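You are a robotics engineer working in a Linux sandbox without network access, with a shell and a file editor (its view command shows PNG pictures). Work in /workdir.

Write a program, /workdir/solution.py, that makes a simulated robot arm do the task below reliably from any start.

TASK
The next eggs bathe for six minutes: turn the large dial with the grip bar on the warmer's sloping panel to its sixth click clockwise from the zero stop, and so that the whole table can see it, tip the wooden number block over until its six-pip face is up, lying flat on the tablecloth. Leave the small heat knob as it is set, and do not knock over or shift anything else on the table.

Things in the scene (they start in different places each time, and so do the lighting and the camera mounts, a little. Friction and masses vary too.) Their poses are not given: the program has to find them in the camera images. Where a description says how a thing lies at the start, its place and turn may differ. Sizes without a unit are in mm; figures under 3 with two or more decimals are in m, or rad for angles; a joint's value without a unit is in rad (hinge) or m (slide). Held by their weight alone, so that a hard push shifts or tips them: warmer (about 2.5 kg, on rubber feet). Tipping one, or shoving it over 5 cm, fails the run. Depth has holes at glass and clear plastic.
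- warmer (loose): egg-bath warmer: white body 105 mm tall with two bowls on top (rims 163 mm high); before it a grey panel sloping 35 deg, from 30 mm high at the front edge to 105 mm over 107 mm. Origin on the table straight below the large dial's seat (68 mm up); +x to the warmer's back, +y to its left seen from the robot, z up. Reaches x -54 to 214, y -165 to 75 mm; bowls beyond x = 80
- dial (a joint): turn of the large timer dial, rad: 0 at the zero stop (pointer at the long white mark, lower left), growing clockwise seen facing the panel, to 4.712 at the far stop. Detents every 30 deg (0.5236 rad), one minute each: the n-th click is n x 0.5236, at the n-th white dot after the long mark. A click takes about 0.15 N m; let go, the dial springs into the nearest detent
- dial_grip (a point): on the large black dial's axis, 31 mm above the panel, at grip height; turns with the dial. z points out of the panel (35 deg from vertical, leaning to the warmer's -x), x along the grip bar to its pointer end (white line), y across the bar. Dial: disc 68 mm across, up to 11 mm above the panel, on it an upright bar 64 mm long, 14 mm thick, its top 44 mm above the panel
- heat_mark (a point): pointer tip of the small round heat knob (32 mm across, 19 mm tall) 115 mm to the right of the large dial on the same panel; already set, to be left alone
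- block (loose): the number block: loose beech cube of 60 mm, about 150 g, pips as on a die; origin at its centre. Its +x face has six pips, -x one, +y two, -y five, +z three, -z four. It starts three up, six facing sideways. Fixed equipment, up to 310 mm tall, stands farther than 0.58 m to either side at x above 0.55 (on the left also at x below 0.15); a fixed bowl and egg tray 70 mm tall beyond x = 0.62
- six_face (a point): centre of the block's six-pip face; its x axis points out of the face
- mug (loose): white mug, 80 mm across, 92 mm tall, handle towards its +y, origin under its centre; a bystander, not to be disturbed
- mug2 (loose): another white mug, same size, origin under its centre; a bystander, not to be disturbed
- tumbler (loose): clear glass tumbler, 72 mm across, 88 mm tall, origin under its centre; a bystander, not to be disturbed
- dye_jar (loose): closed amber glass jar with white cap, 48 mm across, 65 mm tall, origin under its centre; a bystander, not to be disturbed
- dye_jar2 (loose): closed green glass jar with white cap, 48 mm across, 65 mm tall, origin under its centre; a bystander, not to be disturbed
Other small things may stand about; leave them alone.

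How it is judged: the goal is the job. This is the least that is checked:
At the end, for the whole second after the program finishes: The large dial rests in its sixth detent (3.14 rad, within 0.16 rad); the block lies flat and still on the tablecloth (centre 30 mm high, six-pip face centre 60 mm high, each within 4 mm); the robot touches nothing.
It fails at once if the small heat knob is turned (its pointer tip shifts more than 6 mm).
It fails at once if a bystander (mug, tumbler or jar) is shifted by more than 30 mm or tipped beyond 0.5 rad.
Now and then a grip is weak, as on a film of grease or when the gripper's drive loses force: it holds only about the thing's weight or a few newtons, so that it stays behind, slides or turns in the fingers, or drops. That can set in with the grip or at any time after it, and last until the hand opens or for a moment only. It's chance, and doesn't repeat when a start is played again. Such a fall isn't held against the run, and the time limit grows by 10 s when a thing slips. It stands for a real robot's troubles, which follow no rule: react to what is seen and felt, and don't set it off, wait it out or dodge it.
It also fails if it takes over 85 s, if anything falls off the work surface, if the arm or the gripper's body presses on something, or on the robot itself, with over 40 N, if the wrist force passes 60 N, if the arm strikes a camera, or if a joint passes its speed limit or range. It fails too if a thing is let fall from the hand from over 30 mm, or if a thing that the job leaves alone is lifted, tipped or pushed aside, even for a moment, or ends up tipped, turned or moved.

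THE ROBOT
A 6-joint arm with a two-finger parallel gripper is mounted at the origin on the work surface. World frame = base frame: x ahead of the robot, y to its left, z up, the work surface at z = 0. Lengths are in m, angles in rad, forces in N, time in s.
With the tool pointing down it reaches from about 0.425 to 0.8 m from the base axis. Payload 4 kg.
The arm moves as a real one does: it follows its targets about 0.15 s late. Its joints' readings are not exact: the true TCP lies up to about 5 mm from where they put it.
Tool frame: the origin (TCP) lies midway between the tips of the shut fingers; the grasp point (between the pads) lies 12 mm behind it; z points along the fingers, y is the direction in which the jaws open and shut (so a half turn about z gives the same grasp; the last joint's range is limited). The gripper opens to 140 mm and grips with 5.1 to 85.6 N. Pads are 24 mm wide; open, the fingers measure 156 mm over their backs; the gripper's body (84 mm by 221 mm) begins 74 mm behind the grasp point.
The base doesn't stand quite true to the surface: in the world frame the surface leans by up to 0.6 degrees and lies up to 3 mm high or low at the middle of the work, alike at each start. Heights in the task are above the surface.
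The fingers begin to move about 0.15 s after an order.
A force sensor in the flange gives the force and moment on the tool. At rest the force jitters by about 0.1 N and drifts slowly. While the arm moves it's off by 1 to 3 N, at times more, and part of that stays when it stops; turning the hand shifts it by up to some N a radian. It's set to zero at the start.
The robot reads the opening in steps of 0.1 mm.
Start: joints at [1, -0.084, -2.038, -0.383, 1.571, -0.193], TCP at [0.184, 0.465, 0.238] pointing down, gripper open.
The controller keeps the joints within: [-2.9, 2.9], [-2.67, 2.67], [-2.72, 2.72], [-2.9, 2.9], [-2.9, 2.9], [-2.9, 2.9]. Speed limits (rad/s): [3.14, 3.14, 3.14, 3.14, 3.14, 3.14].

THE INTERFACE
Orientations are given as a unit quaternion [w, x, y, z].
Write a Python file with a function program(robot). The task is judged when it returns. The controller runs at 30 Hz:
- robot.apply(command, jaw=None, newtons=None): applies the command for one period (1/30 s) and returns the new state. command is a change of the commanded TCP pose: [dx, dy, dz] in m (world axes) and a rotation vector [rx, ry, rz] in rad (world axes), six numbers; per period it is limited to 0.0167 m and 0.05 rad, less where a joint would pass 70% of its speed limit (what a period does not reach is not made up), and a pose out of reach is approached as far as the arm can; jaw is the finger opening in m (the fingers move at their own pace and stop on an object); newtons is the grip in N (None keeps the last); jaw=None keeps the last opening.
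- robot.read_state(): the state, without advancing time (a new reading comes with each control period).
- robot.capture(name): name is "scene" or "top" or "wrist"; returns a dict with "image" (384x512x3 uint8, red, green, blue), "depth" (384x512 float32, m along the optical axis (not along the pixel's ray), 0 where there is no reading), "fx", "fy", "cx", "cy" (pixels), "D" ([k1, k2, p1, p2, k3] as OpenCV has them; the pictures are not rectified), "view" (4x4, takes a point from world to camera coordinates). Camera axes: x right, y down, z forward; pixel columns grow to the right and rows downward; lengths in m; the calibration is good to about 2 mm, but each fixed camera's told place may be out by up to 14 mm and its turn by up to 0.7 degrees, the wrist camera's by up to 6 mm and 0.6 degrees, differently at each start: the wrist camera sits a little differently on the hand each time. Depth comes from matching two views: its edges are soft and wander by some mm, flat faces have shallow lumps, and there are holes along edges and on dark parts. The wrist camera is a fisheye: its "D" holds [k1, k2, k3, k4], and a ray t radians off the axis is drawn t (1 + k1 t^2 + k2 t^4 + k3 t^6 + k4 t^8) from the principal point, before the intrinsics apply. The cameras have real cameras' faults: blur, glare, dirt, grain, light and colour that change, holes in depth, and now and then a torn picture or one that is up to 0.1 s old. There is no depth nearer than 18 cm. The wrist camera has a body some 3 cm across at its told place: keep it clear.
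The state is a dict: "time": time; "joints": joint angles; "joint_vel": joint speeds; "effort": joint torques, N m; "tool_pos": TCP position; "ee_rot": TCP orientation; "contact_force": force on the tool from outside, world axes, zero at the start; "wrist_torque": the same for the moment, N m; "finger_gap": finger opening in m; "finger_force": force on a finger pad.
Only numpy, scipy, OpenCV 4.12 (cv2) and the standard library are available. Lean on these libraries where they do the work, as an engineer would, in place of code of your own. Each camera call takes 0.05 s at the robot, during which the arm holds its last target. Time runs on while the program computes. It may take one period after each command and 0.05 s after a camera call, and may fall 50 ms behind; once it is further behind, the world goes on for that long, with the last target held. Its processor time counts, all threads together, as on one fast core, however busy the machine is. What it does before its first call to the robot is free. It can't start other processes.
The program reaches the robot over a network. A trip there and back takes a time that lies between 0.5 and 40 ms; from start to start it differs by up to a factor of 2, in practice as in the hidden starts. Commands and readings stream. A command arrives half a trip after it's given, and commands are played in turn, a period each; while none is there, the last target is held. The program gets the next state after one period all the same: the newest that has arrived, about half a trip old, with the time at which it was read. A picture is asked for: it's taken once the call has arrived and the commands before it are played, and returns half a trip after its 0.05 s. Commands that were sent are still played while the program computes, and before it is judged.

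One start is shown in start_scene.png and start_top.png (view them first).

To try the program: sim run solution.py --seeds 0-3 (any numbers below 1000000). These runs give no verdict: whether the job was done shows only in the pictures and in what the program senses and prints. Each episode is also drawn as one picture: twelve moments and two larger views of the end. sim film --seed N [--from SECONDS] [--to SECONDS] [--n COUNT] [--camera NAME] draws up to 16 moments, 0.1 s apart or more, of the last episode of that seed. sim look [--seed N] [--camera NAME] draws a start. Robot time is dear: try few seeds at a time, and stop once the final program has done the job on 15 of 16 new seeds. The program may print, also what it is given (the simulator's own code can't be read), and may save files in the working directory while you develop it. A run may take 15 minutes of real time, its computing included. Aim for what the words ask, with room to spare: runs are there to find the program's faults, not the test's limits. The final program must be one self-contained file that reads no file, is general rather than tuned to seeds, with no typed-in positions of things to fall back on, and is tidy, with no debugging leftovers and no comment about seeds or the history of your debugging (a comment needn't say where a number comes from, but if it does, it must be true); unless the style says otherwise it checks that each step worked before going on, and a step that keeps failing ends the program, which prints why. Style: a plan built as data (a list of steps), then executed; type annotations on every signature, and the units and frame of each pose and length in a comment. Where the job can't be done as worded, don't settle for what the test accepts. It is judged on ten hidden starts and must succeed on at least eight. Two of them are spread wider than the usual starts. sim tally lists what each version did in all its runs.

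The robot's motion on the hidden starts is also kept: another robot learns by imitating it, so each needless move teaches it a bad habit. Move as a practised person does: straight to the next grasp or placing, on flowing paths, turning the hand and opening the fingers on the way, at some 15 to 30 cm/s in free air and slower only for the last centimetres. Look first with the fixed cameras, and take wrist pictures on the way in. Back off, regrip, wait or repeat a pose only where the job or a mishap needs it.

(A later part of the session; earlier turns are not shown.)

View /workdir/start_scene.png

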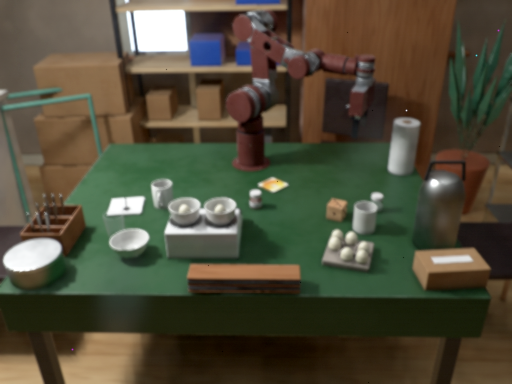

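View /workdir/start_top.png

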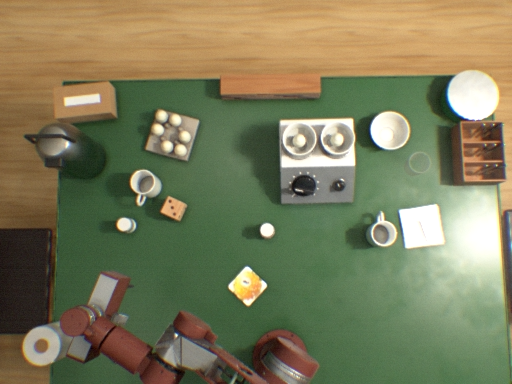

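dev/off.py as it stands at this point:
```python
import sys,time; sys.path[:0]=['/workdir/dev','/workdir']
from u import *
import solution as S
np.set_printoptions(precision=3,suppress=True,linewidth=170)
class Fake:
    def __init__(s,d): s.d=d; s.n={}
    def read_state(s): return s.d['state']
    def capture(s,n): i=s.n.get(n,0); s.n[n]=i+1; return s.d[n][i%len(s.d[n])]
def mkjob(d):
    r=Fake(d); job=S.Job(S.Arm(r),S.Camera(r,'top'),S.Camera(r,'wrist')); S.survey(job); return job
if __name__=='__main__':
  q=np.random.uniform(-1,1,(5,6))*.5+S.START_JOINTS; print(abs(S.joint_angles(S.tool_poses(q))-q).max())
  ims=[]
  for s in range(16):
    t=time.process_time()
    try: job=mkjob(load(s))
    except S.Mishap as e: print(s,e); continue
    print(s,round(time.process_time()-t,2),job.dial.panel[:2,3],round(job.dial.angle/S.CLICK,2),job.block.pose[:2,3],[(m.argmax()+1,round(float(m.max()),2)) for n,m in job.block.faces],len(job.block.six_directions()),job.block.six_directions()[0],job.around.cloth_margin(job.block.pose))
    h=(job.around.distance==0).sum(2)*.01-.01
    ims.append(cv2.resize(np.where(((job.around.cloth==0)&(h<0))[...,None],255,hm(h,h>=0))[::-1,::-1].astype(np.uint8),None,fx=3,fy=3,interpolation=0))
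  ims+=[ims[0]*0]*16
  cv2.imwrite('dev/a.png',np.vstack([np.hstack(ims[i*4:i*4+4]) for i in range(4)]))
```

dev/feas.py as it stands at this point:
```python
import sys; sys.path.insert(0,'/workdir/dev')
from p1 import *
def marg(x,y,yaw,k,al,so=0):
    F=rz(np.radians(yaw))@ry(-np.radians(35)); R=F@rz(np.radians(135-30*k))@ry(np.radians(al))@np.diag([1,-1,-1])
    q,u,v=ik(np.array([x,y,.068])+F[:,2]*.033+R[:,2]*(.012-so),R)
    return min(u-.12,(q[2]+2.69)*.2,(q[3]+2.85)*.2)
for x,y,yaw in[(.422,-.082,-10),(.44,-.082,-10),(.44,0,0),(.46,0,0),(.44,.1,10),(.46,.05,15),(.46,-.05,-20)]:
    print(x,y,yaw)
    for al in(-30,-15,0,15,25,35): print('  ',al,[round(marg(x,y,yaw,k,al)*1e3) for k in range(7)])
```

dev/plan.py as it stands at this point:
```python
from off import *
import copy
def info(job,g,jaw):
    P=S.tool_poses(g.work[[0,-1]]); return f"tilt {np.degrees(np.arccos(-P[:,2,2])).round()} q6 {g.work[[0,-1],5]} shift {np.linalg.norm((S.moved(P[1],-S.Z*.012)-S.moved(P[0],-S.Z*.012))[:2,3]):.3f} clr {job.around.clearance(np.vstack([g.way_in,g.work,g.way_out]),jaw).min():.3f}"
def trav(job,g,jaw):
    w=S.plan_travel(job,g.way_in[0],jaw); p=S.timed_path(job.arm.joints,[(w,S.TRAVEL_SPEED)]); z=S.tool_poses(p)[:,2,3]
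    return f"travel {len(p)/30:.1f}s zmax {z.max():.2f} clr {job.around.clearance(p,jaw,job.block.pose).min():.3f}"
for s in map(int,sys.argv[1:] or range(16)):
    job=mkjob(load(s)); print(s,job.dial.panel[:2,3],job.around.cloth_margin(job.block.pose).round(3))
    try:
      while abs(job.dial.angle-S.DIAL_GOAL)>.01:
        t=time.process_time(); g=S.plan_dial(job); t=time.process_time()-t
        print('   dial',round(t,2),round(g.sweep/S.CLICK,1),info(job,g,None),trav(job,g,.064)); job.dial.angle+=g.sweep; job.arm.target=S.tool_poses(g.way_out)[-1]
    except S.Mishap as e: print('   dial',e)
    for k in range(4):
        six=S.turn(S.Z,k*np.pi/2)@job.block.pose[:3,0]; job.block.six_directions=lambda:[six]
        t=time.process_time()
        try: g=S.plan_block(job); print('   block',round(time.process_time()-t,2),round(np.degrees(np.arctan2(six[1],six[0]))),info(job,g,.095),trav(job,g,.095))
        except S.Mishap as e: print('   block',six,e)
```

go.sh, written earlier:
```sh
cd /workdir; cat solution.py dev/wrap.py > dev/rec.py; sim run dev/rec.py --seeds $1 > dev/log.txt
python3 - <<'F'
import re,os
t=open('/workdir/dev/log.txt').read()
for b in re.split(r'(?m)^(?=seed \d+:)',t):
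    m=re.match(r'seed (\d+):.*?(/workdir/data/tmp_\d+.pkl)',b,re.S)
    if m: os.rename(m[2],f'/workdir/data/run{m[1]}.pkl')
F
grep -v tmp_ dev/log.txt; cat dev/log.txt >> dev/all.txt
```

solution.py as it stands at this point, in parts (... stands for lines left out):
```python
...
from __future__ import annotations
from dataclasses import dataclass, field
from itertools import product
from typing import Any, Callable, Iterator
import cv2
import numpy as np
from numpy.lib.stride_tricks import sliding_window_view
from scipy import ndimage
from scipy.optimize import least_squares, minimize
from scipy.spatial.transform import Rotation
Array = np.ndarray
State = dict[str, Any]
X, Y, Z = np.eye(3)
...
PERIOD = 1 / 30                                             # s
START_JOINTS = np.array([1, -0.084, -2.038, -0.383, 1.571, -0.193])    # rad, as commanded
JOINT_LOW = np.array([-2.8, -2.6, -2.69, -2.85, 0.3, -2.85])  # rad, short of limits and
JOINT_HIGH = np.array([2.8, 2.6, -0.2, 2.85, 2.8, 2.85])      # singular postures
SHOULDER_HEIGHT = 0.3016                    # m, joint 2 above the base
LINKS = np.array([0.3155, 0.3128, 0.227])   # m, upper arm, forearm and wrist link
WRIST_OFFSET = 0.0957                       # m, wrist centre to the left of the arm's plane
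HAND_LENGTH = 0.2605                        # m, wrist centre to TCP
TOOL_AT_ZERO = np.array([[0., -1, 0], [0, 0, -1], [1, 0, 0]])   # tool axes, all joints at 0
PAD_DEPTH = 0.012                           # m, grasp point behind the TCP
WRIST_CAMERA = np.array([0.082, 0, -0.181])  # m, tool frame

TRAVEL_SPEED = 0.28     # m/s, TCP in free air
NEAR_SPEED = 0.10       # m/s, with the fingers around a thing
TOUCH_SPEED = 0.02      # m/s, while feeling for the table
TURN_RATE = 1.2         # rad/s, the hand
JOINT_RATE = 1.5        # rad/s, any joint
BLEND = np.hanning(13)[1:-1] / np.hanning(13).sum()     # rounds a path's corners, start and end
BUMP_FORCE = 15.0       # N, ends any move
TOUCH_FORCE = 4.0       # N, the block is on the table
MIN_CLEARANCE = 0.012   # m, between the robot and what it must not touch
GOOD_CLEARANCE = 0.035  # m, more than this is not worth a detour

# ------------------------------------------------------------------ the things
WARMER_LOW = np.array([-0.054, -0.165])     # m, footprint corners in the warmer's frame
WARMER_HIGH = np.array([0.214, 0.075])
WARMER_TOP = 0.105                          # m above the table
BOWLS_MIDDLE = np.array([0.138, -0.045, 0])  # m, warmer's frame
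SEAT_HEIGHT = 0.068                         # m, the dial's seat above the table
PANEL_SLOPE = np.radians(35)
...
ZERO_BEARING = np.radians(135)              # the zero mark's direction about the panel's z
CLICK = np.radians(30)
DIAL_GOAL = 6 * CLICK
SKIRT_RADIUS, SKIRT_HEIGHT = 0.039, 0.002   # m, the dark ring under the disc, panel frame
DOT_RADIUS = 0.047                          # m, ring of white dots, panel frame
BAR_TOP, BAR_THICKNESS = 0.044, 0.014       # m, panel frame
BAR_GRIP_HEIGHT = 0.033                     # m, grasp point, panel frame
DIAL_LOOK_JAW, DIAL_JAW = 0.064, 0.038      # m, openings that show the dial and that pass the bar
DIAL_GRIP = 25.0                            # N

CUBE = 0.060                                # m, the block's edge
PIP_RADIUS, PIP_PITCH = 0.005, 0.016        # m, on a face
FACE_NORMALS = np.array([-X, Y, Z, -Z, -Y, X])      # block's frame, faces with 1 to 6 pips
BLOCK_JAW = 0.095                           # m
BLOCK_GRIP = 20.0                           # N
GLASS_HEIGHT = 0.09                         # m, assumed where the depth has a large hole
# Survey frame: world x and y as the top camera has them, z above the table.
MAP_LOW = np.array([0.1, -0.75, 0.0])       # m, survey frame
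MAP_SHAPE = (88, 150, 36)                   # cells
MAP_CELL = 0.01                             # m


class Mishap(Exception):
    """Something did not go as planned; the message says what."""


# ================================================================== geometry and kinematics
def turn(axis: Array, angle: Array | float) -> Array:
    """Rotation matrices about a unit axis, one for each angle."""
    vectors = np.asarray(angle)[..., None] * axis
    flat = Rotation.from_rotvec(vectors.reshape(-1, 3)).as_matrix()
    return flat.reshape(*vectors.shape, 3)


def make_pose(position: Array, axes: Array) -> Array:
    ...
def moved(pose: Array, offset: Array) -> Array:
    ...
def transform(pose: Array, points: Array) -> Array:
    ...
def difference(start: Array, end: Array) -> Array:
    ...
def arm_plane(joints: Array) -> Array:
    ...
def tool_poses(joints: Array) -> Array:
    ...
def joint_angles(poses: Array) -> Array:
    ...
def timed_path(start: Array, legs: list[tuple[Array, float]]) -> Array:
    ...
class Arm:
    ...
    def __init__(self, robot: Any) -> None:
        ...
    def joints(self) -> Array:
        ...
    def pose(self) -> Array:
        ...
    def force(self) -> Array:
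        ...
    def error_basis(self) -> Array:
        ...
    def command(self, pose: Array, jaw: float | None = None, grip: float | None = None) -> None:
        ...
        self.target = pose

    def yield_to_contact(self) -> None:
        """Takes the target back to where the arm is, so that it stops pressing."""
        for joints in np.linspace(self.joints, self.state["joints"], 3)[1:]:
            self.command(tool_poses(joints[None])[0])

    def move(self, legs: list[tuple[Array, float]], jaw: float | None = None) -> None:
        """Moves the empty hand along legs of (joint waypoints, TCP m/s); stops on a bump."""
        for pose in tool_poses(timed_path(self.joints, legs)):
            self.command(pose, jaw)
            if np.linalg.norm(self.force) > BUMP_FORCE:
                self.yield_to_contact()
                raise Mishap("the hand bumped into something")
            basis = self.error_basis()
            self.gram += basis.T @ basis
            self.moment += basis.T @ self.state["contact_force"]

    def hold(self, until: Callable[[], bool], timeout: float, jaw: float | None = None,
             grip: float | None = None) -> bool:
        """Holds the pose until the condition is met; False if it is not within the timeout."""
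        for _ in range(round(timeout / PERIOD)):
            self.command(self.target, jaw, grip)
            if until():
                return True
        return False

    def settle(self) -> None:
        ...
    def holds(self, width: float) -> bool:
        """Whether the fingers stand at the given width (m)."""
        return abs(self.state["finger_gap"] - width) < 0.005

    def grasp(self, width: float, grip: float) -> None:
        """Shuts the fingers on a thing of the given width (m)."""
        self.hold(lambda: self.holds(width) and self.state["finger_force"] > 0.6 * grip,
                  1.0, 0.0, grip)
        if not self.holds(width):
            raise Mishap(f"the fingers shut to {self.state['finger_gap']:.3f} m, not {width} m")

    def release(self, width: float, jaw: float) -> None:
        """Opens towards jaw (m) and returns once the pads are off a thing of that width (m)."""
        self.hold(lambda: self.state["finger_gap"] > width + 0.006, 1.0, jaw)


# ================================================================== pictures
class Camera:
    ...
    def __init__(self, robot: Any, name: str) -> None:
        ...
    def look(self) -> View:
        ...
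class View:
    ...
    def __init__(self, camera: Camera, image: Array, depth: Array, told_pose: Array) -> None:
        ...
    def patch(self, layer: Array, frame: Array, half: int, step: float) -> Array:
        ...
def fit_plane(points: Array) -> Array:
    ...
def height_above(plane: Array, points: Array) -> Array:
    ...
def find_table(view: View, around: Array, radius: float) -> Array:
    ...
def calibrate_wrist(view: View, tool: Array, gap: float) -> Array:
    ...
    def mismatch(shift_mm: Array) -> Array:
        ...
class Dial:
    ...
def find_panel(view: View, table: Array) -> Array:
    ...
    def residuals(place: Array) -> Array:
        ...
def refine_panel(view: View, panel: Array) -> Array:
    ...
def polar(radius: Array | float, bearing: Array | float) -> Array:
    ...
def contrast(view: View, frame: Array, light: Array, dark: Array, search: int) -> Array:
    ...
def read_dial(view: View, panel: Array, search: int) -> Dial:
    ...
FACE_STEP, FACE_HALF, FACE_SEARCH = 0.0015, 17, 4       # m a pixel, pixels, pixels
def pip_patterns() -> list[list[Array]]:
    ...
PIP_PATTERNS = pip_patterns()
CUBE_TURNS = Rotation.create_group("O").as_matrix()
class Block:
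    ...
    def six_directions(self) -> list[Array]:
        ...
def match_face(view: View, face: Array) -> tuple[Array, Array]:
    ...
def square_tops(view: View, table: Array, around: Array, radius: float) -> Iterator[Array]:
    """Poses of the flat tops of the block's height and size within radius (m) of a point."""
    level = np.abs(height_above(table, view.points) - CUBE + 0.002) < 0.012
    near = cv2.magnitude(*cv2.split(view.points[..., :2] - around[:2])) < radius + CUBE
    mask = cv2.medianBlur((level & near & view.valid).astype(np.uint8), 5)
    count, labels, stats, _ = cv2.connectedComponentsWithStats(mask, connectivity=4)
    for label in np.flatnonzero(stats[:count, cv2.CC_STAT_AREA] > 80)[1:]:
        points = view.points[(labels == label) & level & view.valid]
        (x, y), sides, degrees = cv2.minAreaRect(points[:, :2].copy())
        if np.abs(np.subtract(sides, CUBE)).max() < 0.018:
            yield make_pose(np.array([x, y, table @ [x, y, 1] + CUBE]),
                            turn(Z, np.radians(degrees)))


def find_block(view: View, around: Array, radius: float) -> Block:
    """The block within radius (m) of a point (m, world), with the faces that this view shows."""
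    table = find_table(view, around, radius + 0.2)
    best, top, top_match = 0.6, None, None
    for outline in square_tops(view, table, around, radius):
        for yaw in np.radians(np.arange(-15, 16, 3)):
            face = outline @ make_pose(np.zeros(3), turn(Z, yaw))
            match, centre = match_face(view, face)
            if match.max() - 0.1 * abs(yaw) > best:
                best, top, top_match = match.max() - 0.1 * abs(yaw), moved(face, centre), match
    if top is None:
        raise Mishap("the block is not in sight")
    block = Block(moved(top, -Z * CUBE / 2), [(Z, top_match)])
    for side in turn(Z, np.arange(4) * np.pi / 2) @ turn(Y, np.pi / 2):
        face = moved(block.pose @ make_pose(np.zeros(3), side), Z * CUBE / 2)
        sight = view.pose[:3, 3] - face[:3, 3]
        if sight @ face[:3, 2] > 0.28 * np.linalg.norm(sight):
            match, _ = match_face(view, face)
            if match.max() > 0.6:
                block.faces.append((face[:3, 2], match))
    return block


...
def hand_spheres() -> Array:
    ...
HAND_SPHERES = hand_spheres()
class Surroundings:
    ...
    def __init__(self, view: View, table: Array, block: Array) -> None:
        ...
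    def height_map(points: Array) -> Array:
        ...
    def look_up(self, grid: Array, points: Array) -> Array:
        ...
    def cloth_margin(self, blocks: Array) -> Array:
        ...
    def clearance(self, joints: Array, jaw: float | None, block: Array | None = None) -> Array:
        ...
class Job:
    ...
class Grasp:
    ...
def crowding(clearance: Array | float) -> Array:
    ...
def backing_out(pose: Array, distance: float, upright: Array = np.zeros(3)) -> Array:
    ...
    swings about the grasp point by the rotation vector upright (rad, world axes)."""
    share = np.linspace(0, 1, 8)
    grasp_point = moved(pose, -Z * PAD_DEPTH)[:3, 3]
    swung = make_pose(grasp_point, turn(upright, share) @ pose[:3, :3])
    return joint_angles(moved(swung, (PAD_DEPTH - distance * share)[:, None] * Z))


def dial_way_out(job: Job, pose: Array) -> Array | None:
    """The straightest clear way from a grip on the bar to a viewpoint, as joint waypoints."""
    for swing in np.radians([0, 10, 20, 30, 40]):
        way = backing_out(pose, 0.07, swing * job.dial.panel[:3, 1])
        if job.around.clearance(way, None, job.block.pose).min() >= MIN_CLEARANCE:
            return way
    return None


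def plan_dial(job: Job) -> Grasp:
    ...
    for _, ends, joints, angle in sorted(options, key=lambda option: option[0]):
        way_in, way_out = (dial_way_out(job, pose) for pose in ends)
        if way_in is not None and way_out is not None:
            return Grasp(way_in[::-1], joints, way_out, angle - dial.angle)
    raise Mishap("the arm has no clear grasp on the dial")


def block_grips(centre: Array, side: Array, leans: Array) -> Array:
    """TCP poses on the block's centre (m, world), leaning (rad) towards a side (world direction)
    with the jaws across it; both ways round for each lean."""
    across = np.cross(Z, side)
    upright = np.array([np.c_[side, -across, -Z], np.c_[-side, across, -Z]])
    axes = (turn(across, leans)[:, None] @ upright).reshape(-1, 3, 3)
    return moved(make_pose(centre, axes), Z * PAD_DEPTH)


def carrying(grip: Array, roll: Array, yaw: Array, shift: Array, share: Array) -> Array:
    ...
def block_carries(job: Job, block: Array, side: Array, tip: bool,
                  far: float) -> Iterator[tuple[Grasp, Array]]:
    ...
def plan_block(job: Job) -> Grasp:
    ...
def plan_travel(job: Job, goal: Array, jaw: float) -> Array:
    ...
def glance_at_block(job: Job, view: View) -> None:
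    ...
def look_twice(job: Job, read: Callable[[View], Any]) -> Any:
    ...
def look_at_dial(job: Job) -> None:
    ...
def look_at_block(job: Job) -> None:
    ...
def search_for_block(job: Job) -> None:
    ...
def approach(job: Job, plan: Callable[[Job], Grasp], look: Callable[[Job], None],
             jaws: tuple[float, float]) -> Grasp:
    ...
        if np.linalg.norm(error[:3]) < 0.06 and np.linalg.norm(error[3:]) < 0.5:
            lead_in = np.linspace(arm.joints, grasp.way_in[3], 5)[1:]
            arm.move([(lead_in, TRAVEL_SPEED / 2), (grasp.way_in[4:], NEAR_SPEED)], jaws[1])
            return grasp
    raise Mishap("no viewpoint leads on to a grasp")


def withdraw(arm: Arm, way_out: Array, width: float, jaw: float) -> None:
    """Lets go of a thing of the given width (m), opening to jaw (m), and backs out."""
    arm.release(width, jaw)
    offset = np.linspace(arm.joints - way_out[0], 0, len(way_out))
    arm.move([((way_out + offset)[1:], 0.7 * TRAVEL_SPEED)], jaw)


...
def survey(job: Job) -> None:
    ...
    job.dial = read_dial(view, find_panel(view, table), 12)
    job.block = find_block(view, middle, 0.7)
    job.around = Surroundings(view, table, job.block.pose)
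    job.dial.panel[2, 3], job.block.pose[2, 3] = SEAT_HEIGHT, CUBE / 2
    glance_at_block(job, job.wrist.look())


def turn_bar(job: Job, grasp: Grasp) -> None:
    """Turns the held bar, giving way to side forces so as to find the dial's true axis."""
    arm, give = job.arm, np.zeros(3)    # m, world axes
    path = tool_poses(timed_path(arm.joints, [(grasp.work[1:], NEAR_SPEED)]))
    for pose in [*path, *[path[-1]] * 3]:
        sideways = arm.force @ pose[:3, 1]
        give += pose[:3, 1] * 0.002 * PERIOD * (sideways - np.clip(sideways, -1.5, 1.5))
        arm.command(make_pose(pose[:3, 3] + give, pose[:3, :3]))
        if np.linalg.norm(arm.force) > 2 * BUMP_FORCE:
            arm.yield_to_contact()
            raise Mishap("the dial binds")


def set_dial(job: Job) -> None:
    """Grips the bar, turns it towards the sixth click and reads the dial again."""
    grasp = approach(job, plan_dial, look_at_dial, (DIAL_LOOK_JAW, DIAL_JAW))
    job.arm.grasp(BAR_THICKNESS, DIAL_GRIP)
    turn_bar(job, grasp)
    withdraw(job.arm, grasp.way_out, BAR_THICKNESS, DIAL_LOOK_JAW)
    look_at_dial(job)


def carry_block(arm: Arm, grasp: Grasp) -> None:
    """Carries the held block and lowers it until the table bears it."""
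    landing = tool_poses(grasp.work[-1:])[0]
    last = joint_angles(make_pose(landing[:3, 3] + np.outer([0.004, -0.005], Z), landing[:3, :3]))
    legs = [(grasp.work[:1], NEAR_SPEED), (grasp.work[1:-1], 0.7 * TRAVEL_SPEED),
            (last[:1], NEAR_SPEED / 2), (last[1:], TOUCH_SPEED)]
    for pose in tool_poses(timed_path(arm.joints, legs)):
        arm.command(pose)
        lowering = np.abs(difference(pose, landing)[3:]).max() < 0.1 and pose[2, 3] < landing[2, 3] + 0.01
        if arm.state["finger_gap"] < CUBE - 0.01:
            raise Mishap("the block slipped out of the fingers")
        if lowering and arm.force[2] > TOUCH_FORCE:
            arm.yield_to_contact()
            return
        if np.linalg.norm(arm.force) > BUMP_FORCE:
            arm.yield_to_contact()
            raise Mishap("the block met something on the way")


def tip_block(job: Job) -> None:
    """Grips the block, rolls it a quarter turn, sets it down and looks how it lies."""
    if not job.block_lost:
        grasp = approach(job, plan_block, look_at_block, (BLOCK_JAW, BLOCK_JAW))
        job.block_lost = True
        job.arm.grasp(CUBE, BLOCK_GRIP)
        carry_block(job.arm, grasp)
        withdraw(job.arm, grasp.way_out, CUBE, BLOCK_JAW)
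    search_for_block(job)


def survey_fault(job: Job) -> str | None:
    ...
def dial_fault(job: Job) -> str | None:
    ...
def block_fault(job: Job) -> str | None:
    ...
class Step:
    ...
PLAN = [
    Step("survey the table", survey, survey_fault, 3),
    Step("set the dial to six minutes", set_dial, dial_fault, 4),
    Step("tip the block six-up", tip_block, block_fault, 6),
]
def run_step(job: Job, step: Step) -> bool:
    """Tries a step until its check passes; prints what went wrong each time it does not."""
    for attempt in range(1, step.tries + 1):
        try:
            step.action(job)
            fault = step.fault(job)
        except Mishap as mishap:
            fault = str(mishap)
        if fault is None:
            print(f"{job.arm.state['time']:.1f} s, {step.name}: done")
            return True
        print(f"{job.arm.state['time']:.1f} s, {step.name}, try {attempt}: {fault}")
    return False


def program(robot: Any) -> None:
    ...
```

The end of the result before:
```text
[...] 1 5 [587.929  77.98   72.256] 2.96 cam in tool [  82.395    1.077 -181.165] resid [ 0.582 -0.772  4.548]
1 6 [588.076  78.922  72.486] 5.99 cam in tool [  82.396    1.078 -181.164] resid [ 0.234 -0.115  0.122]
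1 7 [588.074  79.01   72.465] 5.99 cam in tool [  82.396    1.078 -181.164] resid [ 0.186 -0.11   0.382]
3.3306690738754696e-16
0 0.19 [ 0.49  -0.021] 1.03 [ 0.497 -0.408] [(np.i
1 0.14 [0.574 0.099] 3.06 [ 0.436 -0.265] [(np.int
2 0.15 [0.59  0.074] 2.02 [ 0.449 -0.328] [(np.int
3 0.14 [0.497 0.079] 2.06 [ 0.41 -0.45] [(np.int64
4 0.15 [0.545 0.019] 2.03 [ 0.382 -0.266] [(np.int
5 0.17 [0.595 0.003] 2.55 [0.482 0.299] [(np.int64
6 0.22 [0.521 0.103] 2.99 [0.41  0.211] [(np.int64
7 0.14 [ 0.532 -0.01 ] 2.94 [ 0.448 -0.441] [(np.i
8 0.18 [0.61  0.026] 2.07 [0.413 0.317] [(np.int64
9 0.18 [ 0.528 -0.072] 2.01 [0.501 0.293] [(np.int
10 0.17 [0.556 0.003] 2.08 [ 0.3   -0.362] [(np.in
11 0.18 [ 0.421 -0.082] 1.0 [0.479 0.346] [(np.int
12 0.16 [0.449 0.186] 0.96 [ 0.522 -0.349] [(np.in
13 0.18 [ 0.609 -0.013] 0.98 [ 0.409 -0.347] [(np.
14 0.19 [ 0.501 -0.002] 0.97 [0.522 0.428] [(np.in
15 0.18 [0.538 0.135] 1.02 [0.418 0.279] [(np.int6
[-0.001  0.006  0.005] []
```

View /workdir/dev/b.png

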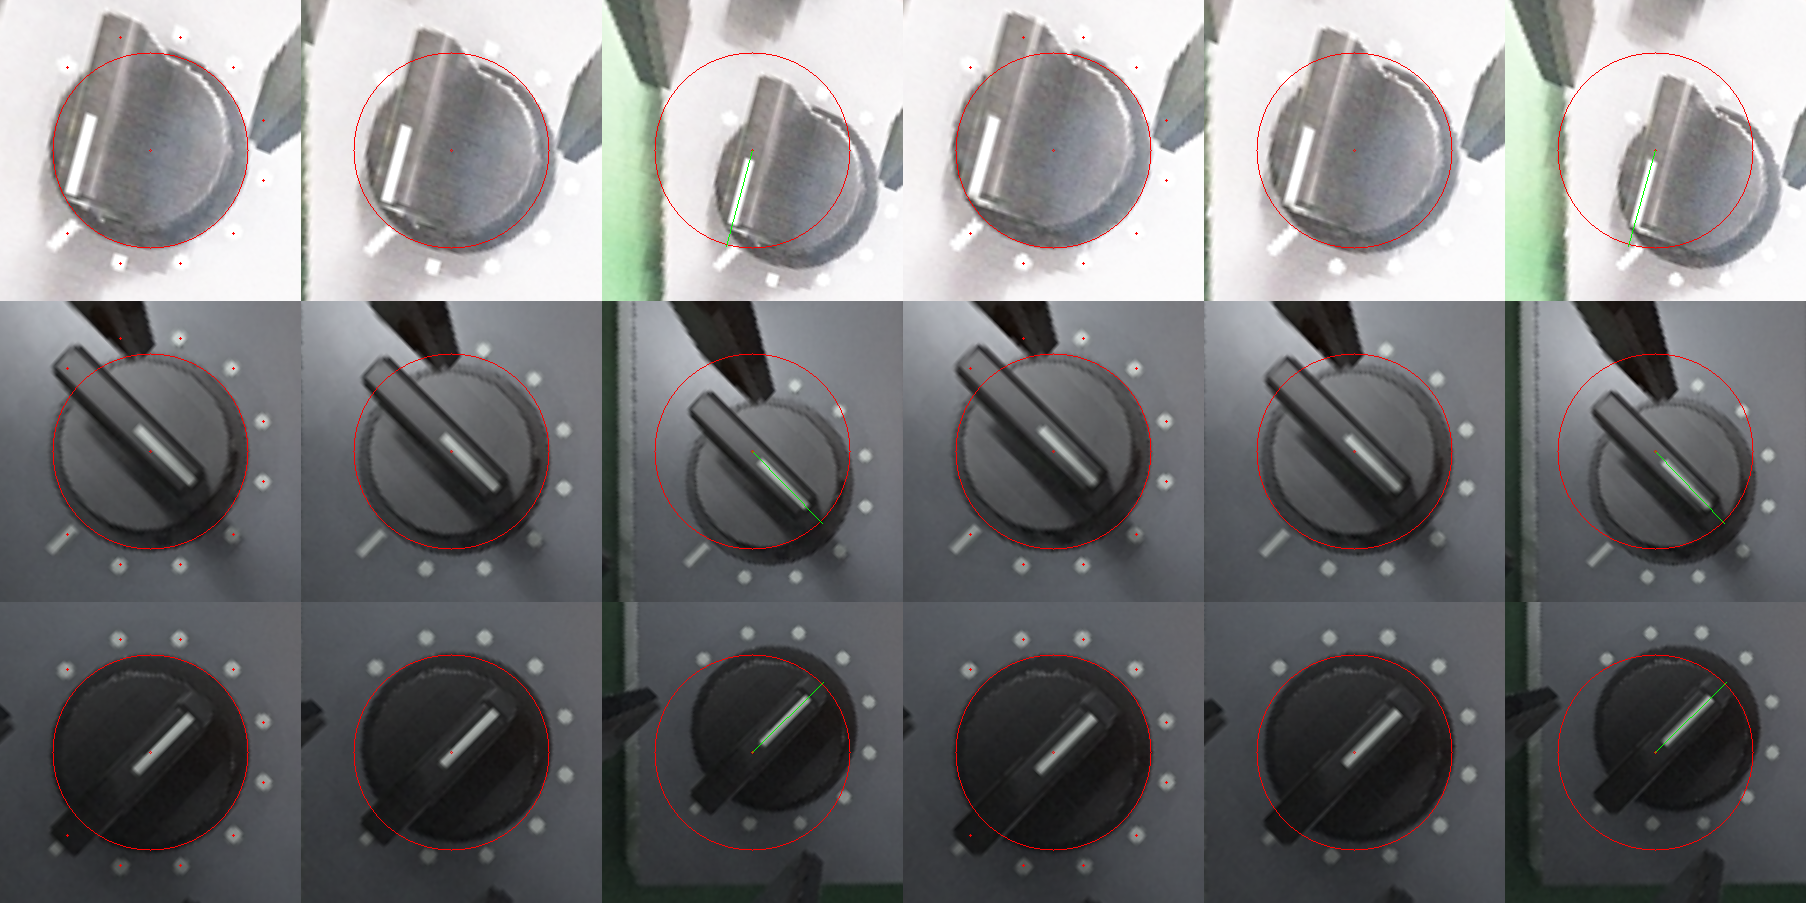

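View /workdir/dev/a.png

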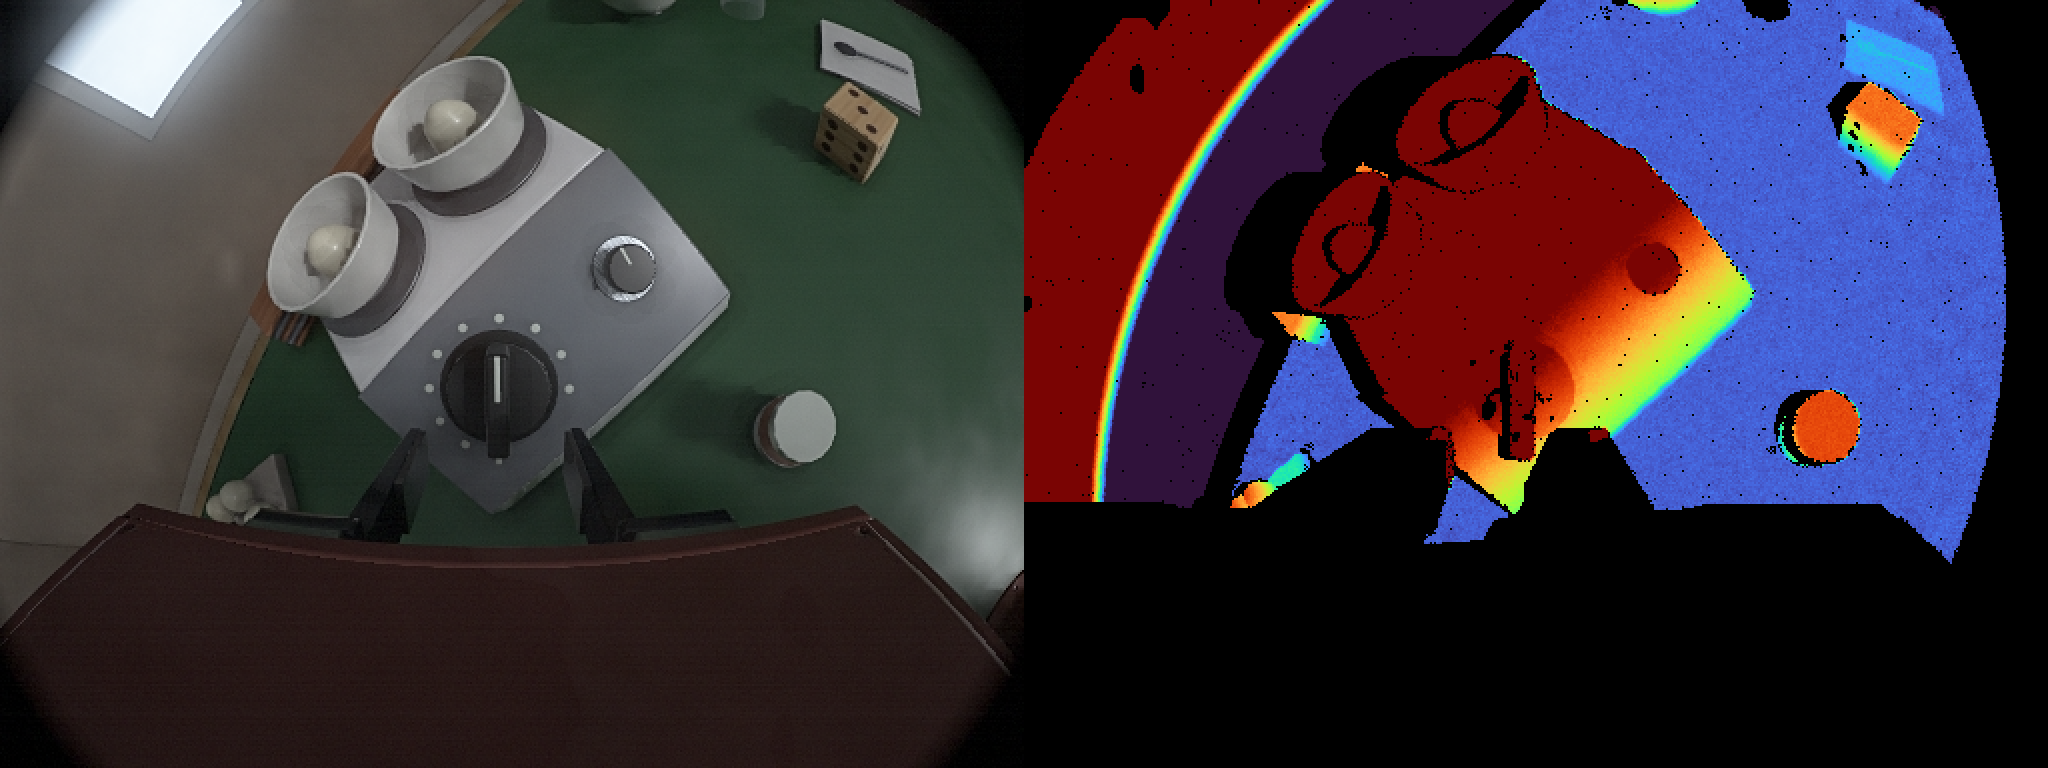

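```bash
cd /workdir; python3 - <<'E'
s=open('solution.py').read()
def rep(a,b):
    global s
    assert s.count(a)==1,(s.count(a),a); s=s.replace(a,b)
def between(a,b,new):
    global s
    i=s.index(a); j=s.index(b,i); s=s[:i]+new+s[j:]
between("    count, labels, stats, _ = cv2.conn","def find_block",'''    _, labels, stats, _ = cv2.connectedComponentsWithStats(mask, connectivity=4)
    yaws = turn(Z, np.radians(np.arange(0, 90, 3)))
    for label in np.flatnonzero(stats[:, cv2.CC_STAT_AREA] > 80)[1:]:
        points = view.points[(labels == label) & level & view.valid]
        # The tightest square around the patch, stray points at its edges left out.
        low, high = np.percentile(points[::1 + len(points) // 800] @ yaws, (3, 97), axis=1)
        best = (high - low)[:, :2].sum(1).argmin()
        x, y, _ = yaws[best] @ (low + high)[best] / 2
        if np.abs((high - low)[best, :2] - 0.95 * CUBE).max() < 0.014:
            yield make_pose(np.array([x, y, table @ [x, y, 1] + CUBE]), yaws[best])


''')
rep('''    """Something did not go as planned; the message says what."""
''','''    """Something did not go as planned; the message says what."""


class Fumble(Mishap):
    """A mishap that leaves the hand at or on a thing."""
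''')
between("    def move(self","    def hold(self",'''    def move(self, legs: list[tuple[Array, float]], jaw: float, guarded: bool = True) -> None:
        """Moves the empty hand along legs of (joint waypoints, TCP m/s) while the fingers go to
        the opening jaw (m). A guarded move starts in free air and stops on a bump."""
        for pose in tool_poses(timed_path(self.joints, legs)):
            self.command(pose, jaw)
            if guarded:
                self.guard(BUMP_FORCE, "the hand bumped into something")
                basis = self.error_basis()
                self.gram += basis.T @ basis
                self.moment += basis.T @ self.state["contact_force"]

    def guard(self, limit: float, complaint: str) -> None:
        """Stops pressing and gives up the move if the contact force passes the limit (N)."""
        if np.linalg.norm(self.force) > limit:
            self.yield_to_contact()
            raise Fumble(complaint)

''')
rep("BUMP_FORCE = 15.0 ","BUMP_FORCE = 12.0 ")
rep("NEAR_SPEED = 0.10 ","NEAR_SPEED = 0.09 ")
rep("DIAL_JAW = 0.064, 0.038 ","DIAL_JAW = 0.070, 0.046 ")
rep('''abs(self.state["finger_gap"] - width) < 0.005''','''-0.004 < self.state["finger_gap"] - width < 0.012''')
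rep('''"""Whether the fingers stand at the given width (m)."""''','''"""Whether the fingers stand where a thing of this width (m), even askew, stops them."""''')
rep('''raise Mishap(f"the fingers shut''','''raise Fumble(f"the fingers shut''')
between("    def release(self","\n\n# ====",'''    def release(self, jaw: float) -> None:
        """Opens towards jaw (m) and returns once the pads are off what they held."""
        clear = min(self.state["finger_gap"] + 0.008, jaw - 0.002)
        self.hold(lambda: self.state["finger_gap"] > clear, 1.0, jaw)
''')
between("def dial_way_out","def block_grips",'''def way_out_from(job: Job, pose: Array) -> Array | None:
    """The straightest clear way back from a TCP pose to a viewpoint, as joint waypoints."""
    outward = pose[:3, 3] * [1, 1, 0] / np.linalg.norm(pose[:2, 3])
    for swing in np.radians([0, 10, 20, 30]):
        way = backing_out(pose, 0.07, swing * np.cross(Z, outward))
        room = job.around.clearance(way, None)
        if room.min() >= max(min(room[0], MIN_CLEARANCE), 0):
            return way
    return None


def plan_dial(job: Job) -> Grasp:
    """The grasp that takes the dial furthest to its goal. Close to the base the arm has no room
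    to point straight down the dial's axis, so the hand may lean along the bar and, if that is
    not enough, sit a little askew across it."""
    dial, options = job.dial, []
    step = np.copysign(CLICK / 4, dial.angle - DIAL_GOAL)
    angles = np.r_[dial.angle, np.arange(DIAL_GOAL, dial.angle, step)[::-1]]
    stops = np.arange(len(angles) - 1, 0, -4)       # the detents on the way
    for lean, skew, flip in product(np.radians([0, 10, -10, 20, -20, 30, -30, 40]),
                                    np.radians([0, 8, 16]), (0, np.pi)):
        grip = turn(Y, lean) @ turn(X, skew) @ turn(Z, flip) @ turn(X, np.pi)
        axes = turn(Z, ZERO_BEARING - angles) @ grip
        poses = moved(dial.panel @ make_pose(Z * BAR_GRIP_HEIGHT, axes), Z * PAD_DEPTH)
        joints = joint_angles(poses)
        room = np.minimum.accumulate(job.around.clearance(joints, None, job.block.pose))
        for stop in stops[room[stops] >= MIN_CLEARANCE]:
            cost = (10 * abs(DIAL_GOAL - angles[stop]) + 2 * abs(lean) + 10 * skew
                    + crowding(room[stop]) / 2 + 0.6 * np.abs(joints[0] - job.arm.joints).max())
            options.append((cost, poses[[0, stop]], joints[:stop + 1], angles[stop]))
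    for _, ends, joints, angle in sorted(options, key=lambda option: option[0]):
        way_in, way_out = (way_out_from(job, pose) for pose in ends)
        if way_in is not None and way_out is not None:
            return Grasp(way_in[::-1], joints, way_out, angle - dial.angle)
    raise Mishap("the arm has no clear grasp on the dial")


''')
between("def withdraw","# =====",'''def withdraw(arm: Arm, way_out: Array, jaw: float) -> None:
    """Lets go, opening to jaw (m), and backs out along joint waypoints."""
    arm.release(jaw)
    offset = np.linspace(arm.joints - way_out[0], 0, len(way_out))
    arm.move([((way_out + offset)[1:], 0.7 * TRAVEL_SPEED)], jaw, guarded=False)


def back_off(job: Job) -> None:
    """Frees the hand after a fumble."""
    way_out = way_out_from(job, job.arm.target)
    if way_out is None:
        way_out = joint_angles(make_pose(job.arm.target[:3, 3] + np.outer([0, 0.02, 0.04], Z),
                                         job.arm.target[:3, :3]))
    withdraw(job.arm, way_out, BLOCK_JAW if job.block_lost else DIAL_LOOK_JAW)


''')
rep("grasp.way_out, BAR_THICKNESS, DIAL_LOOK_JAW","grasp.way_out, DIAL_LOOK_JAW")
rep("grasp.way_out, CUBE, BLOCK_JAW","grasp.way_out, BLOCK_JAW")
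between("def turn_bar","def set_dial",'''def turn_bar(arm: Arm, grasp: Grasp) -> None:
    """Turns the held bar, giving way to forces so as to find the dial's true axis."""
    give = np.zeros(3)                                  # m, world axes
    softness = np.array([0.001, 0.0015, 0.0006])        # m/s per N, tool axes
    path = tool_poses(timed_path(arm.joints, [(grasp.work[1:], NEAR_SPEED)]))
    for pose in [*path, *[path[-1]] * 3]:
        push = arm.force @ pose[:3, :3]
        give += pose[:3, :3] @ (softness * (push - np.clip(push, -1.5, 1.5))) * PERIOD
        arm.command(make_pose(pose[:3, 3] + give, pose[:3, :3]))
        arm.guard(2 * BUMP_FORCE, "the dial binds")


''')
rep("turn_bar(job, grasp)","turn_bar(job.arm, grasp)")
between("        lowering = np.abs","def tip_block",'''        if not arm.holds(CUBE):
            raise Fumble("the block slipped out of the fingers")
        to_go = difference(pose, landing)
        if np.abs(to_go[3:]).max() < 0.1 and to_go[2] > -0.01 and arm.force[2] > TOUCH_FORCE:
            arm.yield_to_contact()
            return
        arm.guard(BUMP_FORCE, "the block met something on the way")


''')
rep('''        except Mishap as mishap:
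            fault = str(mishap)
''','''        except Fumble as fumble:
            fault = str(fumble)
            back_off(job)
        except Mishap as mishap:
            fault = str(mishap)
''')
open('solution.py','w').write(s)
E
cat > dev/feas.py <<'E'
from off import *
job=mkjob(load(11)); job.around.distance[:]=1; job.block.pose[1,3]=5
for k in (0,1,2,3):
  print('click',k)
  for yaw in(-28,0,25):
    for y in(-.1,0.03,.15):
      row=[]
      for r in(.40,.42,.44,.46,.48,.5,.68):
        job.dial=S.Dial(S.make_pose(np.array([np.sqrt(r*r-y*y),y,.068]),S.turn(S.Z,np.radians(yaw))@S.turn(S.Y,-S.PANEL_SLOPE)),k*S.CLICK); job.arm.target=S.tool_poses(S.START_JOINTS[None])[0]; o=''
        try:
          while abs(job.dial.angle-S.DIAL_GOAL)>.01:
            g=S.plan_dial(job); z=S.tool_poses(g.work[:1])[0,:3,:3].T@job.dial.panel[:3,2]; o+=f'{g.sweep/S.CLICK:.0f}({np.degrees(np.arctan2(abs(z[0]),-z[2])):.0f},{abs(np.degrees(np.arcsin(z[1]))):.0f})'; job.dial.angle+=g.sweep; job.arm.target=S.tool_poses(g.way_out)[-1]
        except S.Mishap: o+='X'
        row.append(f'{o:17}')
      print(f'{yaw:4}{y:5}',*row)
E
python3 dev/feas.py; python3 dev/plan.py 11 0| grep -v block;  python3 dev/off.py | cut -c1-150
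```

```text
click 0
 -28 -0.1 X                 5(41,12)X         5(41,12)1(40,0)   5(30,7)1(40,0)    6(0,0)            6(0,0)            6(0,0)           
 -28 0.03 4(40,6)1(40,0)X   5(40,0)X          5(30,0)X          6(0,0)            6(0,0)            6(0,0)            6(0,0)           
 -28 0.15 4(30,0)X          5(40,0)1(20,0)    6(0,0)            6(0,0)            6(0,0)            6(0,0)            6(0,0)           
   0 -0.1 2(31,14)X         2(31,14)4(41,12)  2(31,14)4(40,0)   2(30,7)4(40,0)    5(10,16)1(10,0)   6(0,8)            6(0,0)           
   0 0.03 X                 X                 1(31,14)5(40,0)   4(21,15)2(30,0)   6(31,14)          6(0,0)            6(0,0)           
   0 0.15 4(41,12)1(40,0)X  5(40,6)X          5(40,6)1(40,0)    6(40,6)           6(0,0)            6(0,0)            6(0,0)           
  25 -0.1 4(31,14)2(40,6)   4(21,15)2(40,0)   4(21,15)2(30,0)   4(30,7)2(20,0)    6(0,0)            6(10,0)           6(21,15)         
  25 0.03 2(31,14)X         3(31,14)3(40,6)   3(31,14)3(40,0)   3(10,16)3(30,0)   6(10,16)          6(10,16)          6(20,0)          
  25 0.15 X                 1(31,14)X         1(30,7)5(40,6)    2(31,14)4(30,0)   5(10,16)1(10,0)   6(0,0)            6(0,0)           
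click 1
 -28 -0.1 4(40,6)X          4(40,0)X          5(40,0)           5(40,0)           5(0,0)            5(0,0)            5(0,0)           
 -28 0.03 4(40,0)X          4(40,0)X          4(30,0)X          5(0,0)            5(0,0)            5(0,0)            5(0,0)           
 -28 0.15 3(30,0)X          4(40,0)1(20,0)    5(0,0)            5(0,0)            5(0,0)            5(0,0)            5(0,0)           
   0 -0.1 1(31,14)X         1(31,14)4(41,12)  5(41,12)          5(31,14)          5(20,8)           5(0,0)            5(0,0)           
   0 0.03 X                 4(41,12)1(40,0)   5(40,0)           5(40,0)           5(40,0)           5(0,0)            5(0,0)           
   0 0.15 4(40,0)X          4(40,0)X          5(40,0)           5(40,0)           5(0,0)            5(0,0)            5(0,0)           
  25 -0.1 3(21,15)2(40,6)   3(21,15)2(40,0)   3(10,16)2(30,0)   4(0,16)1(10,0)    5(0,0)            5(10,0)           5(0,0)           
  25 0.03 1(31,14)X         2(31,14)3(40,6)   2(31,14)3(40,0)   5(31,14)          5(10,8)           5(0,0)            5(0,0)           
  25 0.15 X                 0(31,14)X         5(40,6)           5(30,7)           5(20,8)           5(0,0)            5(0,0)           
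click 2
 -28 -0.1 3(40,0)X          3(40,0)X          4(40,0)           4(40,0)           4(0,0)            4(0,0)            4(0,0)           
 -28 0.03 3(40,0)X          3(40,0)X          3(30,0)X          4(0,0)            4(0,0)            4(0,0)            4(0,0)           
 -28 0.15 2(30,0)X          3(40,0)1(20,0)    4(0,0)            4(0,0)            4(0,0)            4(0,0)            4(0,0)           
   0 -0.1 0(31,14)X         4(41,12)          4(40,0)           4(40,0)           4(20,0)           4(0,0)            4(0,0)           
   0 0.03 3(41,12)1(40,0)   4(40,0)           4(40,0)           4(30,0)           4(20,0)           4(0,0)            4(0,0)           
   0 0.15 3(40,0)X          3(40,0)X          4(40,0)           4(40,0)           4(0,0)            4(0,0)            4(0,0)           
  25 -0.1 2(21,15)2(40,6)   2(10,16)2(40,0)   2(10,16)2(30,0)   4(10,16)          4(0,0)            4(0,0)            4(0,0)           
  25 0.03 0(31,14)X         1(31,14)3(40,6)   4(40,6)           4(40,0)           4(20,0)           4(0,0)            4(0,0)           
  25 0.15 X                 4(40,6)           4(40,0)           4(30,0)           4(10,0)           4(0,0)            4(0,0)           
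click 3
 -28 -0.1 2(40,0)X          2(40,0)X          3(40,0)           3(40,0)           3(20,0)           3(0,0)            3(0,0)           
 -28 0.03 2(40,0)X          2(40,0)X          2(30,0)X          3(0,0)            3(0,0)            3(0,0)            3(0,0)           
 -28 0.15 1(30,0)X          2(40,0)1(20,0)    3(0,0)            3(0,0)            3(0,0)            3(0,0)            3(0,0)           
   0 -0.1 3(41,12)          3(40,6)           3(40,0)           3(30,0)           3(20,0)           3(0,0)            3(0,0)           
   0 0.03 3(40,0)           3(40,0)           3(40,0)           3(30,0)           3(20,0)           3(0,0)            3(0,0)           
   0 0.15 2(40,0)X          2(40,0)X          3(40,0)           3(40,0)           3(30,0)           3(0,0)            3(0,0)           
  25 -0.1 1(21,15)2(40,6)   3(41,12)          3(40,6)           3(40,0)           3(0,0)            3(0,0)            3(0,0)           
  25 0.03 3(41,12)          3(40,6)           3(40,0)           3(30,0)           3(20,0)           3(0,0)            3(0,0)           
  25 0.15 3(40,6)           3(40,0)           3(40,0)           3(30,0)           3(20,0)           3(10,0)           3(0,0)           
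11 [ 0.421 -0.082] 0.049
   dial 0.02 4.0 tilt [48. 25.] q6 [-1.426 -0.309] shift 0.000 clr 0.024 travel 2.5s zmax 0.24 clr 0.040
   dial 0.02 1.0 tilt [10. 27.] q6 [-0.132  0.067] shift 0.000 clr 0.037 travel 0.7s zmax 0.18 clr 0.028
0 [ 0.49  -0.021] 0.022
   dial 0.03 5.0 tilt [35. 35.] q6 [-2.052  0.551] shift 0.000 clr 0.016 travel 2.5s zmax 0.24 clr 0.046
4.440892098500626e-16
0 0.19 [ 0.49  -0.021] 1.03 [ 0.496 -0.407] [(np.int64(3), 0.97)] 4 [0.978 0.208 0.   ] 0.021502500750361968
1 0.16 [0.574 0.099] 3.06 [ 0.436 -0.267] [(np.int64(3), 0.97)] 4 [0.259 0.966 0.   ] 0.07052850374138052
2 0.16 [0.59  0.074] 2.02 [ 0.449 -0.328] [(np.int64(3), 0.96)] 4 [0.407 0.914 0.   ] 0.052552805587573685
3 0.16 [0.497 0.079] 2.06 [ 0.41 -0.45] [(np.int64(3), 0.95)] 4 [0.5   0.866 0.   ] 0.027474320456726507
4 0.16 [0.545 0.019] 2.03 [ 0.382 -0.266] [(np.int64(3), 0.95)] 4 [0.777 0.629 0.   ] 0.11691389105147859
5 0.19 [0.595 0.003] 2.55 [0.483 0.299] [(np.int64(3), 0.95), (np.int64(3), 0.97), (np.int64(2), 0.94)] 1 [0.588 0.809 0.   ] 0.15532615373242442
6 0.21 [0.521 0.103] 2.99 [0.41  0.211] [(np.int64(3), 0.98)] 4 [0.309 0.951 0.   ] 0.05084045930383277
7 0.16 [ 0.532 -0.01 ] 2.94 [ 0.447 -0.44 ] [(np.int64(3), 0.97)] 4 [0.934 0.358 0.   ] 0.02398387728173339
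8 0.2 [0.61  0.026] 2.07 [0.413 0.317] [(np.int64(3), 0.95), (np.int64(3), 0.99), (np.int64(6), 0.9), (np.int64(2), 0.95)] 1 [0.156 0.988 0.   ] 0.118
9 0.19 [ 0.528 -0.072] 2.01 [0.501 0.292] [(np.int64(3), 0.96), (np.int64(3), 0.96), (np.int64(6), 0.96)] 1 [-0.669  0.743  0.   ] 0.07966164018337218
10 0.15 [0.556 0.003] 2.08 [ 0.3   -0.361] [(np.int64(3), 0.96)] 4 [0.839 0.545 0.   ] 0.08333887764303873
11 0.2 [ 0.421 -0.082] 1.0 [0.479 0.346] [(np.int64(3), 0.94), (np.int64(3), 0.97), (np.int64(2), 0.94)] 1 [0.588 0.809 0.   ] 0.04926451052013676
12 0.16 [0.449 0.186] 0.96 [ 0.522 -0.349] [(np.int64(3), 0.95)] 4 [0.777 0.629 0.   ] 0.01832134959639494
13 0.16 [ 0.609 -0.013] 0.98 [ 0.409 -0.347] [(np.int64(3), 0.97)] 4 [0.809 0.588 0.   ] 0.042345695112211174
14 0.19 [ 0.501 -0.002] 0.97 [0.522 0.428] [(np.int64(3), 0.95), (np.int64(3), 0.97), (np.int64(6), 0.91), (np.int64(2), 0.97)] 1 [-0.309  0.951  0.  
15 0.19 [0.538 0.135] 1.02 [0.418 0.279] [(np.int64(3), 0.96), (np.int64(3), 0.97), (np.int64(6), 0.89), (np.int64(2), 0.92)] 1 [0.052 0.999 0.   ] 0.
```

```bash
cd /workdir; python3 - <<'E'
s=open('solution.py').read()
def rep(a,b):
    global s
    assert s.count(a)==1,(s.count(a),a); s=s.replace(a,b)
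rep("np.radians([0, 8, 16]), (0, np.pi)","np.radians([0, 8, -8, 16, -16]), (0, np.pi)")
rep("+ 10 * skew","+ 10 * abs(skew)")
rep("""    stops = np.arange(len(angles) - 1, 0, -4)       # the detents on the way
""","""    stops = np.arange(len(angles) - 1, 1, -4)       # the detents on the way
""")
rep("for swing in np.radians([0, 10, 20, 30]):","for swing in np.radians([0, 10, 20, 30, 40]):")
open('solution.py','w').write(s)
E
sed -i 's/for k in (0,1,2,3)/for k in (1,2)/' dev/feas.py; python3 dev/feas.py;  python3 dev/plan.py 11 0| grep -v block; bash dev/go.sh 0,11
```

```text
click 1
 -28 -0.1 4(40,6)1(40,6)    4(40,0)1(40,6)    5(40,0)           5(40,0)           5(0,0)            5(0,0)            5(0,0)           
 -28 0.03 5(41,12)          5(41,12)          5(40,6)           5(0,0)            5(0,0)            5(0,0)            5(0,0)           
 -28 0.15 4(30,7)1(0,16)    5(10,16)          5(0,0)            5(0,0)            5(0,0)            5(0,0)            5(0,0)           
   0 -0.1 1(31,14)X         1(31,14)4(41,12)  5(41,12)          5(31,14)          5(20,8)           5(0,0)            5(0,0)           
   0 0.03 X                 4(41,12)1(40,0)   5(40,0)           5(40,0)           5(40,0)           5(0,0)            5(0,0)           
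   0 0.15 4(40,0)1(41,12)   5(40,6)           5(40,0)           5(40,0)           5(0,0)            5(0,0)            5(0,0)           
  25 -0.1 3(21,15)2(40,6)   3(21,15)2(40,0)   3(10,16)2(30,0)   4(0,16)1(10,0)    5(0,0)            5(10,0)           5(0,0)           
  25 0.03 1(31,14)X         2(31,14)3(40,6)   2(31,14)3(40,0)   5(31,14)          5(10,8)           5(0,0)            5(0,0)           
  25 0.15 X                 X                 5(40,6)           5(30,7)           5(20,8)           5(0,0)            5(0,0)           
click 2
 -28 -0.1 4(40,6)           4(40,6)           4(40,0)           4(40,0)           4(0,0)            4(0,0)            4(0,0)           
 -28 0.03 4(41,12)          4(41,12)          4(40,6)           4(0,0)            4(0,0)            4(0,0)            4(0,0)           
 -28 0.15 3(30,7)1(0,16)    4(10,16)          4(0,0)            4(0,0)            4(0,0)            4(0,0)            4(0,0)           
   0 -0.1 X                 4(41,12)          4(40,0)           4(40,0)           4(20,0)           4(0,0)            4(0,0)           
   0 0.03 3(41,12)1(40,0)   4(40,0)           4(40,0)           4(30,0)           4(20,0)           4(0,0)            4(0,0)           
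   0 0.15 4(41,12)          4(40,6)           4(40,0)           4(40,0)           4(0,0)            4(0,0)            4(0,0)           
  25 -0.1 2(21,15)2(40,6)   2(10,16)2(40,0)   2(10,16)2(30,0)   4(10,16)          4(0,0)            4(0,0)            4(0,0)           
  25 0.03 X                 1(31,14)3(40,6)   4(40,6)           4(40,0)           4(20,0)           4(0,0)            4(0,0)           
  25 0.15 X                 4(40,6)           4(40,0)           4(30,0)           4(10,0)           4(0,0)            4(0,0)           
11 [ 0.421 -0.082] 0.049
   dial 0.04 4.0 tilt [48. 25.] q6 [-1.426 -0.309] shift 0.000 clr 0.024 travel 2.5s zmax 0.24 clr 0.040
   dial 0.03 1.0 tilt [10. 27.] q6 [-0.132  0.067] shift 0.000 clr 0.037 travel 0.7s zmax 0.18 clr 0.028
0 [ 0.49  -0.021] 0.022
   dial 0.04 5.0 tilt [35. 35.] q6 [-2.052  0.551] shift 0.000 clr 0.016 travel 2.5s zmax 0.24 clr 0.046
seed 0: ran (20.46 s, 0.13 s of it while the program computed)
  peaks (forces smoothed over 0.04 s; joint_speed as a share of its limit): {'wrist_N': 8.15, 'joint_speed': 0.48}
  printed:
        0.0 0 calibrate_wrist [-0.0017 -0.0029  0.0003]
        0.0 2 read_dial [ 0.4901 -0.0206  0.0745] n [-0.573   0.0264  0.8192] click 1.04
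        0.0 2 find_block [ 0.4957 -0.4074  0.0347] yaw 12 3:0.96
        find_block MISHAP too little depth in the picture
    0.0 s, survey the table: done
        0.0 3 plan_dial tilt [35. 35.] q6 [-2.05  0.55] sweep 5.0 to [ 0.4781 -0.02  ]
        find_block MISHAP too little depth in the picture
        3.1 5 read_dial [ 0.4853 -0.0218  0.0728] n [-0.5684  0.018   0.8225] click 1.03
        3.1 5 plan_dial tilt [38. 28.] q6 [-1.97  0.43] sweep 5.0 to [ 0.4721 -0.0199]
        find_block MISHAP the block is not in sight
        9.7 7 read_dial [ 0.4876 -0.0208  0.0735] n [-0.5784  0.0109  0.8157] click 6.03
    9.7 s, set the dial to six minutes: done
        9.7 7 plan_block tilt [25. 65.] q6 [-0.87 -1.39] sweep 0.0 to [ 0.4639 -0.4053]
        11.9 8 find_block [ 0.4966 -0.4107  0.0332] yaw 15 3:0.89 5:0.96
        11.9 8 plan_block tilt [35. 55.] q6 [-2.64 -2.16] sweep 0.0 to [ 0.5036 -0.4038]
        14.1 9 find_block [ 0.4955 -0.4087  0.0337] yaw 12 1:0.86 6:0.95
        14.1 9 plan_block tilt [35. 55.] q6 [-2.58 -2.46] sweep 0.0 to [ 0.5001 -0.4   ]
        19.1 10 find_block [ 0.496  -0.4078  0.0324] yaw 63 6:0.98 3:0.94
    19.1 s, tip the block six-up: done
seed 11: ran (17.85 s, 0.12 s of it while the program computed)
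  peaks (forces smoothed over 0.04 s; joint_speed as a share of its limit): {'wrist_N': 16.24, 'joint_speed': 0.48}
  printed:
        0.0 0 calibrate_wrist [-0.0018 -0.0037 -0.0017]
        0.0 2 read_dial [ 0.4209 -0.0823  0.0669] n [-0.5649  0.0995  0.8192] click 1.03
        0.0 2 find_block [0.4797 0.3459 0.0292] yaw 54 3:0.96
        0.0 3 find_block [0.5013 0.3491 0.0361] yaw 54 3:0.98 2:0.95
    0.0 s, survey the table: done
        0.0 3 plan_dial tilt [48. 25.] q6 [-1.42 -0.32] sweep 4.0 to [ 0.403 -0.074]
        3.0 4 read_dial [ 0.4415 -0.0819  0.0716] n [-0.5757  0.0967  0.8119] click 1.00
        3.0 4 plan_dial tilt [53. 35.] q6 [-1.59  0.  ] sweep 5.0 to [ 0.4255 -0.0725]
        8.8 5 read_dial [ 0.4399 -0.0826  0.0709] n [-0.5599  0.1041  0.822 ] click 5.98
    8.8 s, set the dial to six minutes: done
        8.8 5 plan_block tilt [25. 65.] q6 [-0.39 -1.62] sweep 0.0 to [0.4979 0.3565]
        11.3 6 find_block [0.5005 0.3468 0.0337] yaw 54 3:0.93 6:0.94
        11.3 6 plan_block tilt [25. 65.] q6 [-0.39 -1.62] sweep 0.0 to [0.4997 0.3576]
        16.5 7 find_block [0.5035 0.3472 0.034 ] yaw 3 6:0.95 3:0.94
    16.5 s, tip the block six-up: done
seed 0 drawn, picture: /workdir/pics/film_23_0.png
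seed 11 drawn, picture: /workdir/pics/film_23_11.png
2 run
```

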